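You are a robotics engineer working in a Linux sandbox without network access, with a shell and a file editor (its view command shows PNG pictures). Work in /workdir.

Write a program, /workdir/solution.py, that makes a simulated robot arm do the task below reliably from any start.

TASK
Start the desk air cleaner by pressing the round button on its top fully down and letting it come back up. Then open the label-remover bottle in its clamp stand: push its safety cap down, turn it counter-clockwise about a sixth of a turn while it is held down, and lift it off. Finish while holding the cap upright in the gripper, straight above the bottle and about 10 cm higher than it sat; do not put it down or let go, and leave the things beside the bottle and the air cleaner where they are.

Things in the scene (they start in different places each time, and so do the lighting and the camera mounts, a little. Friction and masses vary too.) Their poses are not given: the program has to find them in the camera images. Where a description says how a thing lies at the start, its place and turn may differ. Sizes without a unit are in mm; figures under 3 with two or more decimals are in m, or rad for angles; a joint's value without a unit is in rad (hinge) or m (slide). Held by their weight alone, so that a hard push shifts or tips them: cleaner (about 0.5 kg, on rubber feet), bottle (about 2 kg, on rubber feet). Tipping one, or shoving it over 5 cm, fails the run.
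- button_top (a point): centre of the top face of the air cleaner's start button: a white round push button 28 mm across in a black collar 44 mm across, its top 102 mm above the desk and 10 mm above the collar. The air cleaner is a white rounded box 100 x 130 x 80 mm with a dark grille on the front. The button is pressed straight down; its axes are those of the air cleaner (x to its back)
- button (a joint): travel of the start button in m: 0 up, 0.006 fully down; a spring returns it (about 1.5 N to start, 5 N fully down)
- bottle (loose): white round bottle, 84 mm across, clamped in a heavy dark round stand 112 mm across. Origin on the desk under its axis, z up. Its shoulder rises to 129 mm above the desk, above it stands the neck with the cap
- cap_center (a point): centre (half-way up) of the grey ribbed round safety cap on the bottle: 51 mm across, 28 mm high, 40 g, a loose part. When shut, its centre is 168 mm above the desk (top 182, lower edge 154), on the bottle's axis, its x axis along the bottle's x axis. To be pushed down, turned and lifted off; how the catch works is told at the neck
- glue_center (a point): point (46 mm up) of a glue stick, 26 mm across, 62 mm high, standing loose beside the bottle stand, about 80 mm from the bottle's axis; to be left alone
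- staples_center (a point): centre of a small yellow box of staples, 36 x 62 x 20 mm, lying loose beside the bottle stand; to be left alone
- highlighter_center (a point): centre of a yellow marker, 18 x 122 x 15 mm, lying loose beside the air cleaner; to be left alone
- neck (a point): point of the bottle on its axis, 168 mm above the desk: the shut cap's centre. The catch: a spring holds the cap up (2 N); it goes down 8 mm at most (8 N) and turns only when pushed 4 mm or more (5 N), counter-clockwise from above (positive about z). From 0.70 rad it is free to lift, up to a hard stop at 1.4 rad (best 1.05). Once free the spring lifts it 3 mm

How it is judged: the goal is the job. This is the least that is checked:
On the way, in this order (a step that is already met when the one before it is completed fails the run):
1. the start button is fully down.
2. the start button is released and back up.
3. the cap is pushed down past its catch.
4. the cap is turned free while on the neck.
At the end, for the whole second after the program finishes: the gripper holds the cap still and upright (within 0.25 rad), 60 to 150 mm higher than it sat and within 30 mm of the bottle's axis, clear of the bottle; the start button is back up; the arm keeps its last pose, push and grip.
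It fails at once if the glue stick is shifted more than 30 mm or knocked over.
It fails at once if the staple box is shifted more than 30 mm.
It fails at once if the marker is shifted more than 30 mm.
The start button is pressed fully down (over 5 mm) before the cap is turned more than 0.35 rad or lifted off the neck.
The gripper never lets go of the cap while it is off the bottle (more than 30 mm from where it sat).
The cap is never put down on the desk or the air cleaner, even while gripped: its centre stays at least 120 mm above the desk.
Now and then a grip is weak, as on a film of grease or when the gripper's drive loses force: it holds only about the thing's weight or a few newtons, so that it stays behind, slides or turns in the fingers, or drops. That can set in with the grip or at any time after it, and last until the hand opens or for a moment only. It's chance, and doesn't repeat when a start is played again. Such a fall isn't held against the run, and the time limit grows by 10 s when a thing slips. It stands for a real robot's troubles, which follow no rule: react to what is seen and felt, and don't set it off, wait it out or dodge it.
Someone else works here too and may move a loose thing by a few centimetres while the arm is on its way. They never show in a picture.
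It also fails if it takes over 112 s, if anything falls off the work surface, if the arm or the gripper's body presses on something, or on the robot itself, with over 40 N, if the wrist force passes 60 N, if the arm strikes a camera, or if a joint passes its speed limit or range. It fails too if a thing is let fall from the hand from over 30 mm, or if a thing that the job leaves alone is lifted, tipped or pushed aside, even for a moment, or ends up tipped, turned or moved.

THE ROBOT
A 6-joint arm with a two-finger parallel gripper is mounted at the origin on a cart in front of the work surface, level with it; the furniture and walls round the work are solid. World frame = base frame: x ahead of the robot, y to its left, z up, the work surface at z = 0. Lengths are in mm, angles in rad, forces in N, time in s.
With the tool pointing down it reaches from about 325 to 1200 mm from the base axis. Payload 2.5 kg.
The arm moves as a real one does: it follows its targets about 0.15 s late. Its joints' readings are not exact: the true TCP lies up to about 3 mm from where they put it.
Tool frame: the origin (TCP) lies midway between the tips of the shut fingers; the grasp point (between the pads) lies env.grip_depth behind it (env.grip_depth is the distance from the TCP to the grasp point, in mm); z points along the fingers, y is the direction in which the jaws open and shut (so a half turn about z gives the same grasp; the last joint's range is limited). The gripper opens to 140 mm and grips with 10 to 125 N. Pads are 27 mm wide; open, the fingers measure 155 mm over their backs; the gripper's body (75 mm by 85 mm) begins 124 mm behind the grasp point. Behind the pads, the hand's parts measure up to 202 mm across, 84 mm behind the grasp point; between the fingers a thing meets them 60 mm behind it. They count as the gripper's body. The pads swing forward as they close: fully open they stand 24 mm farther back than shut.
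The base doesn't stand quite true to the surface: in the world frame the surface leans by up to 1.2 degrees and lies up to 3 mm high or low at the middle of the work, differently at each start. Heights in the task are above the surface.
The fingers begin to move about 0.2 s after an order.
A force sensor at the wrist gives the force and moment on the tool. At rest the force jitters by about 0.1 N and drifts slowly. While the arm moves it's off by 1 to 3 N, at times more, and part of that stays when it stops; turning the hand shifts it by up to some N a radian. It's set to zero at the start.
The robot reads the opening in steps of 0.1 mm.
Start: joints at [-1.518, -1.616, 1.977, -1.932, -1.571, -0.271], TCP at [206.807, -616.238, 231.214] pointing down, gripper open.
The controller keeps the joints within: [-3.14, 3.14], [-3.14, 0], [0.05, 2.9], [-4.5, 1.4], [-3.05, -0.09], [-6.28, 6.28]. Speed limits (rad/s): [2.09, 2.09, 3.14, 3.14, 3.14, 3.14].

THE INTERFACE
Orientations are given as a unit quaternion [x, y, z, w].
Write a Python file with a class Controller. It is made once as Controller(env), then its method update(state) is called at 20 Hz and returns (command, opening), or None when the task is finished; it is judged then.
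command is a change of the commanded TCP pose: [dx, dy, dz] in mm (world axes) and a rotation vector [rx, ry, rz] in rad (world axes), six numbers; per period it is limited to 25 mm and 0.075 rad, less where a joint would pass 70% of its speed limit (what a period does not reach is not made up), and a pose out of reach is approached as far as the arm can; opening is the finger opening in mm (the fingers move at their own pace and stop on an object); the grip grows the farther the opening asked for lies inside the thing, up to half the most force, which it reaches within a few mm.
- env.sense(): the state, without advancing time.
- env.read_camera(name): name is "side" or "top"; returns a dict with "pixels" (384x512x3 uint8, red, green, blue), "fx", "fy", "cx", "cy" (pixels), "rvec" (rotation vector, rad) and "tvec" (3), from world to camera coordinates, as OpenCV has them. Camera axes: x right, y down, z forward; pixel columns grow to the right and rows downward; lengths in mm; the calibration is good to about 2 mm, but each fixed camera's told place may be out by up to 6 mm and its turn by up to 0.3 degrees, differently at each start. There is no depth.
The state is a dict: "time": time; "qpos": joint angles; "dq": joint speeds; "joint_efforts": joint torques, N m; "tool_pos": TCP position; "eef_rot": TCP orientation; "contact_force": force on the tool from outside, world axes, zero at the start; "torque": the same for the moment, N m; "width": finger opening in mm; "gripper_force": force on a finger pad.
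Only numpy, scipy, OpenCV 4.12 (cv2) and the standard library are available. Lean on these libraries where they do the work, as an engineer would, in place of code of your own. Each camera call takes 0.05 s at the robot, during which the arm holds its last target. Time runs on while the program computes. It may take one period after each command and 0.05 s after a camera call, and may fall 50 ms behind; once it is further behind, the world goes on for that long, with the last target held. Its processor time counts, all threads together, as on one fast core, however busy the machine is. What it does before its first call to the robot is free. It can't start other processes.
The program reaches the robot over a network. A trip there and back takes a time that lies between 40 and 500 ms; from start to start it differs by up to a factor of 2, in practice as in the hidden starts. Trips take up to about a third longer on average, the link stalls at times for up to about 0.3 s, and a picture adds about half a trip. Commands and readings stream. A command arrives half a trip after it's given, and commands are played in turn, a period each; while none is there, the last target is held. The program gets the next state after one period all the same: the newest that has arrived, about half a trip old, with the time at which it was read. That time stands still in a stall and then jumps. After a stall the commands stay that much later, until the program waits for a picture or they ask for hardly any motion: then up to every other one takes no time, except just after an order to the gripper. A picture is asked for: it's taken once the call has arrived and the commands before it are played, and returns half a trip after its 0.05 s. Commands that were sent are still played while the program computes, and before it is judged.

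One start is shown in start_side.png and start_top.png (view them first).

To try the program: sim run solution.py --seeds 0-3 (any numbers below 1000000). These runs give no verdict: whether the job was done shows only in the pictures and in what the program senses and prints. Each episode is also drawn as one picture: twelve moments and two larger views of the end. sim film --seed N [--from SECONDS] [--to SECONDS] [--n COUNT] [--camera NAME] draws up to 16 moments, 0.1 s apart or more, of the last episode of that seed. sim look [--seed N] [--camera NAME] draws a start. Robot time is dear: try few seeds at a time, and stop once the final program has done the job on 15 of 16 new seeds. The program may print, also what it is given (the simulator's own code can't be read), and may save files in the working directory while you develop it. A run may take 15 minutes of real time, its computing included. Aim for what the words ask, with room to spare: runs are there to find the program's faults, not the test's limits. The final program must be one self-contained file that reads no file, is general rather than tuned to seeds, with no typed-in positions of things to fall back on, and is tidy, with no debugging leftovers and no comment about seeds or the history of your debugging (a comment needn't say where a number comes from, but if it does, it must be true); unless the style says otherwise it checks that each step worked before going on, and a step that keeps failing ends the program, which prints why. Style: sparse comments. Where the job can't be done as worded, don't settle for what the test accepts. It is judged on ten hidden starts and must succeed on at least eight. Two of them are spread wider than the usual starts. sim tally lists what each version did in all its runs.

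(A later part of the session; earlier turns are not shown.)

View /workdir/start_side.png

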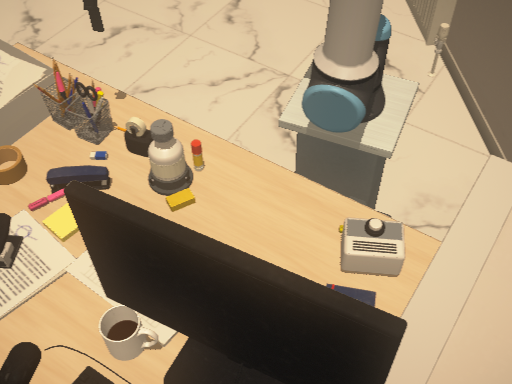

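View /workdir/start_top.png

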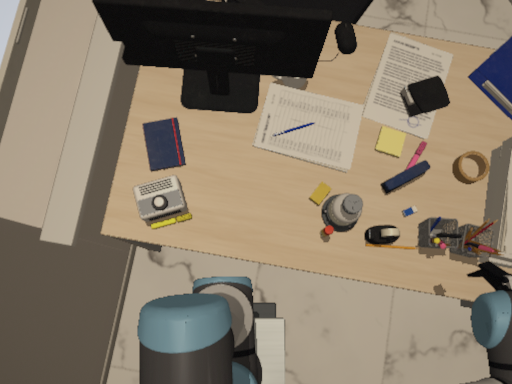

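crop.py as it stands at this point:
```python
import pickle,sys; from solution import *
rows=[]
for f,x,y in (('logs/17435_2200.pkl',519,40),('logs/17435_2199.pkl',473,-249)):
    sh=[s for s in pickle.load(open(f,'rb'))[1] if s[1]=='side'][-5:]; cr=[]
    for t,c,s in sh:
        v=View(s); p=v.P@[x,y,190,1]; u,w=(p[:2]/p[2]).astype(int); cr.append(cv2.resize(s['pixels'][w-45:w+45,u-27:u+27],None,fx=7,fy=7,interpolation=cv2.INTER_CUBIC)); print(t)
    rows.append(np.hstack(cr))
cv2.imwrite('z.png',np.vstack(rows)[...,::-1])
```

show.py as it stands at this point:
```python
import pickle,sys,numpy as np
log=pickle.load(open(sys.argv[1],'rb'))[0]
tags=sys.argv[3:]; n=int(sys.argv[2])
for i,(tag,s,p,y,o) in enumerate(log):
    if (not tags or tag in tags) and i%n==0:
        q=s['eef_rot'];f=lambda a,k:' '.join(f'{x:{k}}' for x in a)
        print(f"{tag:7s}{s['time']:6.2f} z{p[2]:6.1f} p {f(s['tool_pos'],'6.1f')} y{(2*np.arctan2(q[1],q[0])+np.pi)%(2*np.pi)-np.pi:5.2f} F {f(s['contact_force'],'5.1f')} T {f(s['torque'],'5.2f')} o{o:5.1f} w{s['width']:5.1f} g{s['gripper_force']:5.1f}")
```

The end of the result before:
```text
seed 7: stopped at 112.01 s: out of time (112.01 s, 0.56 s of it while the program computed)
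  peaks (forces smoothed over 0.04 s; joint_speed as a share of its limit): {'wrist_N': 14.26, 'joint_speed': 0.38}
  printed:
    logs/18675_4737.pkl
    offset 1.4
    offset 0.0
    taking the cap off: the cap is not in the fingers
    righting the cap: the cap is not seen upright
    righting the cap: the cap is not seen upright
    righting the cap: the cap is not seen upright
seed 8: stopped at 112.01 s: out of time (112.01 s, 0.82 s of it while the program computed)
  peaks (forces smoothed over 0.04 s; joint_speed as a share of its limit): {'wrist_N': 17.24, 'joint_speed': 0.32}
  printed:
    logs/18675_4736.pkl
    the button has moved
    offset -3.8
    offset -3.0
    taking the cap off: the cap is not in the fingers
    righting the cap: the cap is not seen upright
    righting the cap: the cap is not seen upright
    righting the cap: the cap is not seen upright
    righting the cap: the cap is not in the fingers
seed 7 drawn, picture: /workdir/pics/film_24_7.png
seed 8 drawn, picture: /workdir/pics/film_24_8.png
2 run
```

```bash
cd /workdir; sed -i "s/(('logs.*)):/(('logs\/18675_4737.pkl',473,-249),('logs\/18675_4736.pkl',500,96)):/" crop.py; python3 crop.py; python3 show.py logs/18675_4737.pkl 6 | awk '$2>68 && $2<84'; python3 show.py logs/18675_4736.pkl 6 | awk '$2>66 && $2<82'; python3 -c "
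import cv2,numpy as np
cv2.imwrite('m.png',np.vstack([np.hstack([cv2.imread(f'looks/{c}_{s}.png') for s in (46,49,90,94)]) for c in('side','top')]))"
```

View /workdir/z.png

View /workdir/m.png

```text
68.6917
82.1
83.0917
95.95
97.0917
77.4667
89.7167
90.6167
102.9083
103.775
let_cap_go 68.38 z 251.0 p  471.0 -251.9  251.0 y 0.58 F  -3.9   0.4  -0.2 T  0.01  0.09  0.05 o120.0 w 43.0 g  0.0
let_cap_go 68.63 z 251.0 p  471.0 -251.9  251.0 y 0.58 F  -4.0   0.4   0.1 T  0.02  0.09  0.05 o120.0 w106.0 g  0.0
right_cap 69.96 z 244.6 p  471.0 -251.9  251.0 y 0.58 F  -4.0   0.3  -0.2 T  0.02  0.09  0.05 o120.0 w120.0 g  0.0
right_cap 70.22 z 228.3 p  471.0 -251.9  251.0 y 0.58 F  -3.9   0.3  -0.2 T  0.01  0.08  0.05 o120.0 w120.0 g  0.0
right_cap 70.57 z 206.8 p  471.1 -251.9  248.8 y 0.59 F  -3.4   0.6   0.2 T  0.02  0.08  0.04 o120.0 w120.0 g  0.0
right_cap 70.83 z 184.5 p  471.4 -251.7  238.9 y 0.67 F  -4.0   0.3   0.4 T -0.07  0.12  0.05 o120.0 w120.0 g  0.0
right_cap 71.16 z 166.0 p  472.1 -251.3  218.5 y 0.82 F  -4.0  -0.4   0.8 T -0.25  0.16  0.06 o120.0 w120.0 g  0.0
right_cap 71.47 z 155.8 p  472.9 -250.8  195.0 y 1.00 F  -4.6  -0.4   0.4 T -0.48  0.21  0.08 o120.0 w120.0 g  0.0
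right_cap 71.78 z 155.0 p  473.6 -250.3  174.2 y 1.16 F  -4.7  -1.0   0.2 T -0.66  0.26  0.09 o120.0 w120.0 g  0.0
right_cap 72.06 z 155.0 p  474.1 -250.0  160.3 y 1.27 F  -4.7  -1.4  -0.6 T -0.80  0.29  0.10 o120.0 w120.0 g  0.0
right_cap 72.38 z 155.0 p  474.3 -249.9  155.1 y 1.31 F  -4.8  -1.8  -0.5 T -0.82  0.30  0.10 o120.0 w120.0 g  0.0
grip    72.62 z 155.0 p  474.3 -249.9  155.0 y 1.31 F  -5.0  -1.8  -0.3 T -0.82  0.30  0.09 o 58.1 w120.0 g  0.0
grip    72.96 z 155.0 p  474.3 -249.9  155.0 y 1.31 F  -5.1  -1.7  -0.3 T -0.82  0.30  0.10 o 52.4 w120.0 g  0.0
grip    73.28 z 155.0 p  474.3 -249.9  155.0 y 1.31 F  -5.0  -1.7  -0.3 T -0.82  0.30  0.09 o 46.7 w120.0 g  0.0
grip    73.58 z 155.0 p  474.3 -249.9  155.0 y 1.31 F  -5.1  -1.6  -0.6 T -0.81  0.30  0.10 o 42.0 w 78.9 g  0.0
grip    73.87 z 155.0 p  474.3 -249.9  155.0 y 1.31 F  -5.1  -1.7  -0.3 T -0.84  0.33  0.11 o 42.0 w 51.8 g  3.4
grip    74.13 z 155.0 p  474.3 -250.0  155.0 y 1.31 F  -5.6  -2.1   0.0 T -0.93  0.49  0.15 o 42.0 w 48.8 g 56.2
right_cap 74.47 z 155.4 p  474.3 -250.0  155.1 y 1.31 F  -5.6  -2.2   0.1 T -0.94  0.50  0.16 o 42.0 w 48.5 g 62.0
right_cap 74.78 z 156.1 p  474.3 -250.0  155.1 y 1.31 F  -5.6  -2.1   0.0 T -0.94  0.50  0.15 o 42.0 w 48.5 g 62.0
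right_cap 75.08 z 156.9 p  474.3 -250.0  155.0 y 1.31 F  -5.6  -2.3  -0.2 T -0.91  0.50  0.16 o 42.0 w 48.5 g 62.0
right_cap 75.28 z 157.8 p  474.2 -250.2  155.4 y 1.31 F  -5.1  -2.3   0.3 T -0.93  0.38  0.11 o 42.0 w 48.5 g 62.0
right_cap 75.67 z 158.6 p  474.1 -250.6  156.4 y 1.31 F  -4.7  -1.9   0.0 T -0.68  0.27  0.08 o 42.0 w 48.5 g 62.0
right_cap 75.92 z 159.6 p  474.0 -251.0  157.0 y 1.31 F  -4.5  -1.5  -0.9 T -0.50  0.22  0.09 o 42.0 w 48.5 g 62.0
right_cap 76.17 z 160.5 p  473.9 -251.3  157.7 y 1.31 F  -4.5  -1.3  -0.5 T -0.42  0.20  0.07 o 42.0 w 48.5 g 62.0
right_cap 76.58 z 161.5 p  473.7 -251.9  158.9 y 1.31 F  -4.6  -1.3  -0.8 T -0.24  0.16  0.07 o 42.0 w 48.5 g 62.0
right_cap 76.88 z 162.5 p  473.6 -252.3  159.8 y 1.31 F  -4.8  -1.3  -0.4 T -0.10  0.14  0.07 o 42.0 w 48.5 g 62.0
right_cap 77.17 z 163.6 p  473.5 -252.7  160.7 y 1.31 F  -4.7  -0.9  -0.3 T  0.02  0.09  0.06 o 42.0 w 48.5 g 62.0
right_cap 77.44 z 164.7 p  473.4 -253.1  161.6 y 1.31 F  -4.6  -0.9  -0.5 T  0.14  0.06  0.06 o 42.0 w 48.5 g 62.0
right_cap 77.76 z 165.9 p  473.3 -253.5  162.7 y 1.31 F  -4.7  -1.1  -0.4 T  0.26  0.03  0.06 o 42.0 w 48.5 g 62.0
right_cap 78.05 z 167.2 p  473.2 -253.9  163.7 y 1.31 F  -4.3  -0.9  -0.3 T  0.38 -0.01  0.05 o 42.0 w 48.5 g 62.0
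back_off 78.36 z 168.0 p  473.1 -254.4  164.9 y 1.31 F  -4.6  -1.0  -0.6 T  0.53 -0.03  0.04 o120.0 w 48.5 g 62.0
back_off 78.68 z 168.0 p  472.9 -254.8  166.1 y 1.31 F  -4.3  -0.7  -1.6 T  0.70 -0.09  0.03 o120.0 w 48.5 g 62.0
back_off 78.98 z 168.0 p  472.8 -255.1  167.3 y 1.31 F  -4.3   0.7  -0.5 T  1.22 -0.11 -0.01 o120.0 w 48.5 g 62.1
back_off 79.26 z 168.0 p  472.8 -255.3  167.9 y 1.31 F  -4.6  -0.4  -0.1 T  0.78 -0.10  0.02 o120.0 w 70.9 g  0.0
back_off 79.52 z 168.7 p  472.9 -255.4  168.0 y 1.31 F  -4.6  -0.6  -0.2 T  0.78 -0.11  0.03 o120.0 w120.0 g  0.0
back_off 79.73 z 173.5 p  472.8 -255.4  168.0 y 1.31 F  -4.4  -0.6  -0.3 T  0.77 -0.10  0.03 o120.0 w120.0 g  0.0
back_off 80.12 z 180.6 p  472.9 -255.4  168.0 y 1.31 F  -4.4  -0.5  -0.3 T  0.78 -0.10  0.03 o120.0 w120.0 g  0.0
back_off 80.42 z 187.5 p  472.9 -255.0  169.2 y 1.27 F  -4.1   0.5  -0.3 T  0.77 -0.10  0.02 o120.0 w120.0 g  0.0
back_off 80.78 z 191.7 p  473.3 -253.5  175.6 y 1.07 F  -4.7   0.1  -0.2 T  0.55 -0.04  0.04 o120.0 w120.0 g  0.0
back_off 81.08 z 192.0 p  473.8 -251.8  183.1 y 0.85 F  -4.3   0.5  -0.5 T  0.30  0.02  0.05 o120.0 w120.0 g  0.0
back_off 81.34 z 192.0 p  474.0 -250.8  187.5 y 0.71 F  -4.2   0.5  -0.0 T  0.18  0.04  0.04 o120.0 w120.0 g  0.0
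back_off 81.68 z 192.0 p  474.3 -249.9  191.7 y 0.59 F  -3.8   0.5  -0.4 T -0.00  0.09  0.05 o120.0 w120.0 g  0.0
back_off 81.86 z 192.0 p  474.4 -249.8  192.0 y 0.58 F  -3.6   0.5   0.1 T  0.03  0.08  0.04 o120.0 w120.0 g  0.0
right_cap 66.01 z 171.5 p  501.2  103.3  224.3 y 0.25 F   7.2   1.2   0.6 T -0.04  0.20 -0.06 o120.0 w120.0 g  0.0
right_cap 66.28 z 158.0 p  502.0  103.4  205.0 y 0.25 F   7.5   0.9   0.5 T -0.08  0.36 -0.07 o120.0 w120.0 g  0.0
right_cap 66.65 z 155.0 p  503.0  103.7  177.9 y 0.26 F   6.8   1.4   0.6 T -0.14  0.59 -0.06 o120.0 w120.0 g  0.0
right_cap 66.95 z 155.0 p  503.5  103.9  161.8 y 0.26 F   6.7   0.8   0.3 T -0.17  0.72 -0.06 o120.0 w120.0 g  0.0
right_cap 67.22 z 155.0 p  503.7  103.9  155.5 y 0.26 F   6.7   0.8   0.9 T -0.18  0.78 -0.05 o120.0 w120.0 g  0.0
grip    67.57 z 155.0 p  503.8  103.9  155.0 y 0.26 F   6.6   0.9   1.0 T -0.18  0.76 -0.06 o 60.0 w120.0 g  0.0
grip    67.86 z 155.0 p  503.8  103.9  155.0 y 0.26 F   6.6   0.9   1.0 T -0.18  0.76 -0.06 o 54.3 w120.0 g  0.0
grip    68.15 z 155.0 p  503.8  103.9  155.0 y 0.26 F   6.6   0.8   1.1 T -0.18  0.76 -0.06 o 48.6 w120.0 g  0.0
grip    68.42 z 155.0 p  503.8  103.9  155.0 y 0.26 F   6.6   0.9   0.9 T -0.18  0.77 -0.06 o 42.9 w 66.4 g  0.0
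grip    68.72 z 155.0 p  503.8  103.9  155.0 y 0.26 F   6.6   0.8   0.9 T -0.16  0.78 -0.05 o 42.0 w 51.2 g  4.5
grip    69.05 z 155.0 p  503.8  104.0  155.0 y 0.26 F   5.9   0.9   1.1 T -0.13  0.91 -0.02 o 42.0 w 48.4 g 62.0
right_cap 69.37 z 155.6 p  503.8  103.9  155.0 y 0.26 F   6.0   1.0   1.1 T -0.14  0.92 -0.02 o 42.0 w 48.4 g 62.0
right_cap 69.59 z 156.4 p  503.8  104.0  155.0 y 0.26 F   6.0   1.0   1.2 T -0.13  0.92 -0.02 o 42.0 w 48.4 g 62.0
right_cap 69.94 z 157.2 p  503.5  103.9  155.2 y 0.26 F   6.2   1.1   0.8 T -0.18  0.89 -0.05 o 42.0 w 48.4 g 62.0
right_cap 70.23 z 158.0 p  503.2  103.8  155.9 y 0.26 F   6.4   0.9  -0.0 T -0.19  0.75 -0.07 o 42.0 w 48.4 g 62.0
right_cap 70.56 z 158.7 p  502.7  103.7  156.6 y 0.26 F   6.1   0.5  -1.2 T -0.26  0.84 -0.07 o 42.0 w 48.4 g 62.0
right_cap 70.79 z 159.5 p  502.2  103.6  157.2 y 0.26 F   5.9   0.6  -1.3 T -0.31  0.91 -0.07 o 42.0 w 48.4 g 62.0
right_cap 71.13 z 160.3 p  501.9  103.5  158.2 y 0.26 F   6.9   1.0  -0.3 T -0.11  0.41 -0.07 o 42.0 w 48.4 g 62.1
right_cap 71.47 z 161.2 p  501.5  103.3  159.2 y 0.26 F   7.6   1.1  -0.2 T -0.01  0.14 -0.07 o 42.0 w 48.4 g 62.1
right_cap 71.63 z 162.2 p  501.3  103.3  159.6 y 0.26 F   7.4   1.3  -0.1 T -0.00  0.07 -0.07 o 42.0 w 48.4 g 62.2
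right_cap 71.95 z 163.2 p  500.8  103.1  160.5 y 0.26 F   7.1   1.1  -0.4 T  0.04 -0.07 -0.07 o 42.0 w 48.4 g 62.2
right_cap 72.28 z 164.3 p  500.4  103.0  161.6 y 0.26 F   7.5   1.6  -0.7 T  0.07 -0.21 -0.08 o 42.0 w 48.4 g 62.2
right_cap 72.60 z 165.4 p  499.9  102.9  162.6 y 0.26 F   7.8   1.5  -1.0 T  0.10 -0.34 -0.06 o 42.0 w 48.4 g 62.2
right_cap 72.94 z 166.5 p  499.4  102.8  163.8 y 0.26 F   7.7   1.5  -0.9 T  0.14 -0.48 -0.07 o 42.0 w 48.4 g 62.2
back_off 73.21 z 166.9 p  499.1  102.7  164.7 y 0.26 F   7.8   1.1  -1.4 T  0.17 -0.58 -0.07 o120.0 w 48.4 g 62.2
back_off 73.56 z 166.9 p  498.6  102.5  166.0 y 0.26 F   7.7   1.4  -1.6 T  0.20 -0.73 -0.07 o120.0 w 48.4 g 62.2
back_off 73.86 z 166.9 p  498.4  102.5  166.8 y 0.26 F   8.0   1.2  -1.1 T  0.20 -0.77 -0.06 o120.0 w 52.5 g  0.0
back_off 74.15 z 167.0 p  498.3  102.5  166.9 y 0.26 F   8.0   1.3  -1.1 T  0.21 -0.78 -0.07 o120.0 w119.7 g  0.0
back_off 74.47 z 170.6 p  498.3  102.5  166.9 y 0.26 F   8.0   1.3  -1.1 T  0.21 -0.77 -0.07 o120.0 w120.0 g  0.0
back_off 74.75 z 177.5 p  498.3  102.5  166.9 y 0.26 F   7.9   1.2  -1.1 T  0.21 -0.76 -0.08 o120.0 w120.0 g  0.0
back_off 75.00 z 185.1 p  498.5  102.5  167.6 y 0.26 F   7.8   1.2  -1.3 T  0.21 -0.78 -0.07 o120.0 w120.0 g  0.0
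back_off 75.36 z 190.7 p  499.9  102.9  173.6 y 0.26 F   7.3   1.0  -1.2 T  0.16 -0.59 -0.07 o120.0 w120.0 g  0.0
back_off 75.62 z 192.0 p  501.3  103.3  180.2 y 0.25 F   7.6   1.1  -0.9 T  0.11 -0.37 -0.07 o120.0 w120.0 g  0.0
back_off 75.92 z 192.0 p  502.9  103.7  187.3 y 0.25 F   7.3   1.4  -0.6 T  0.05 -0.13 -0.07 o120.0 w120.0 g  0.0
back_off 76.24 z 192.0 p  503.8  104.0  191.6 y 0.24 F   7.0   1.1   0.0 T  0.02  0.01 -0.07 o120.0 w120.0 g  0.0
back_off 76.48 z 192.0 p  503.9  104.0  192.0 y 0.24 F   7.2   1.0  -0.3 T  0.02 -0.01 -0.06 o120.0 w120.0 g  0.0
right_cap 78.42 z 190.1 p  504.0  104.0  192.0 y 0.24 F   7.2   1.0  -0.3 T  0.02 -0.01 -0.07 o120.0 w120.0 g  0.0
right_cap 78.70 z 181.8 p  504.0  104.0  192.0 y 0.24 F   7.2   1.1  -0.3 T  0.01 -0.01 -0.06 o120.0 w120.0 g  0.0
right_cap 79.03 z 170.7 p  504.0  104.0  190.4 y 0.27 F   7.5   0.8  -0.1 T -0.02  0.02 -0.06 o120.0 w120.0 g  0.0
right_cap 79.26 z 160.5 p  504.0  104.0  186.1 y 0.33 F   7.5   1.7   0.7 T -0.05  0.06 -0.07 o120.0 w120.0 g  0.0
right_cap 79.53 z 155.2 p  503.9  103.9  176.9 y 0.46 F   8.4   1.9   0.7 T -0.21  0.22 -0.05 o120.0 w120.0 g  0.0
right_cap 79.93 z 155.0 p  503.8  103.9  162.5 y 0.67 F   7.9   2.4   0.3 T -0.45  0.45 -0.03 o120.0 w120.0 g  0.0
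right_cap 80.21 z 155.0 p  503.7  103.8  156.2 y 0.77 F   7.7   2.7   0.4 T -0.55  0.56 -0.04 o120.0 w120.0 g  0.0
grip    80.47 z 155.0 p  503.8  103.8  155.0 y 0.78 F   7.6   3.1   1.1 T -0.55  0.55 -0.04 o 60.0 w120.0 g  0.0
grip    80.81 z 155.0 p  503.8  103.9  155.0 y 0.79 F   7.7   3.3   1.1 T -0.54  0.55 -0.04 o 54.3 w120.0 g  0.0
grip    81.12 z 155.0 p  503.8  103.9  155.0 y 0.79 F   7.6   3.3   1.0 T -0.55  0.55 -0.04 o 48.6 w120.0 g  0.0
grip    81.42 z 155.0 p  503.8  103.9  155.0 y 0.79 F   7.8   3.4   0.9 T -0.55  0.55 -0.04 o 42.9 w 78.9 g  0.0
grip    81.72 z 155.0 p  503.8  103.8  155.0 y 0.79 F   7.9   3.2   1.0 T -0.60  0.50 -0.06 o 42.0 w 52.5 g  0.1
grip    81.96 z 155.0 p  503.8  103.8  155.0 y 0.79 F   7.2   3.0   1.3 T -0.63  0.66 -0.04 o 42.0 w 49.5 g 44.5
```

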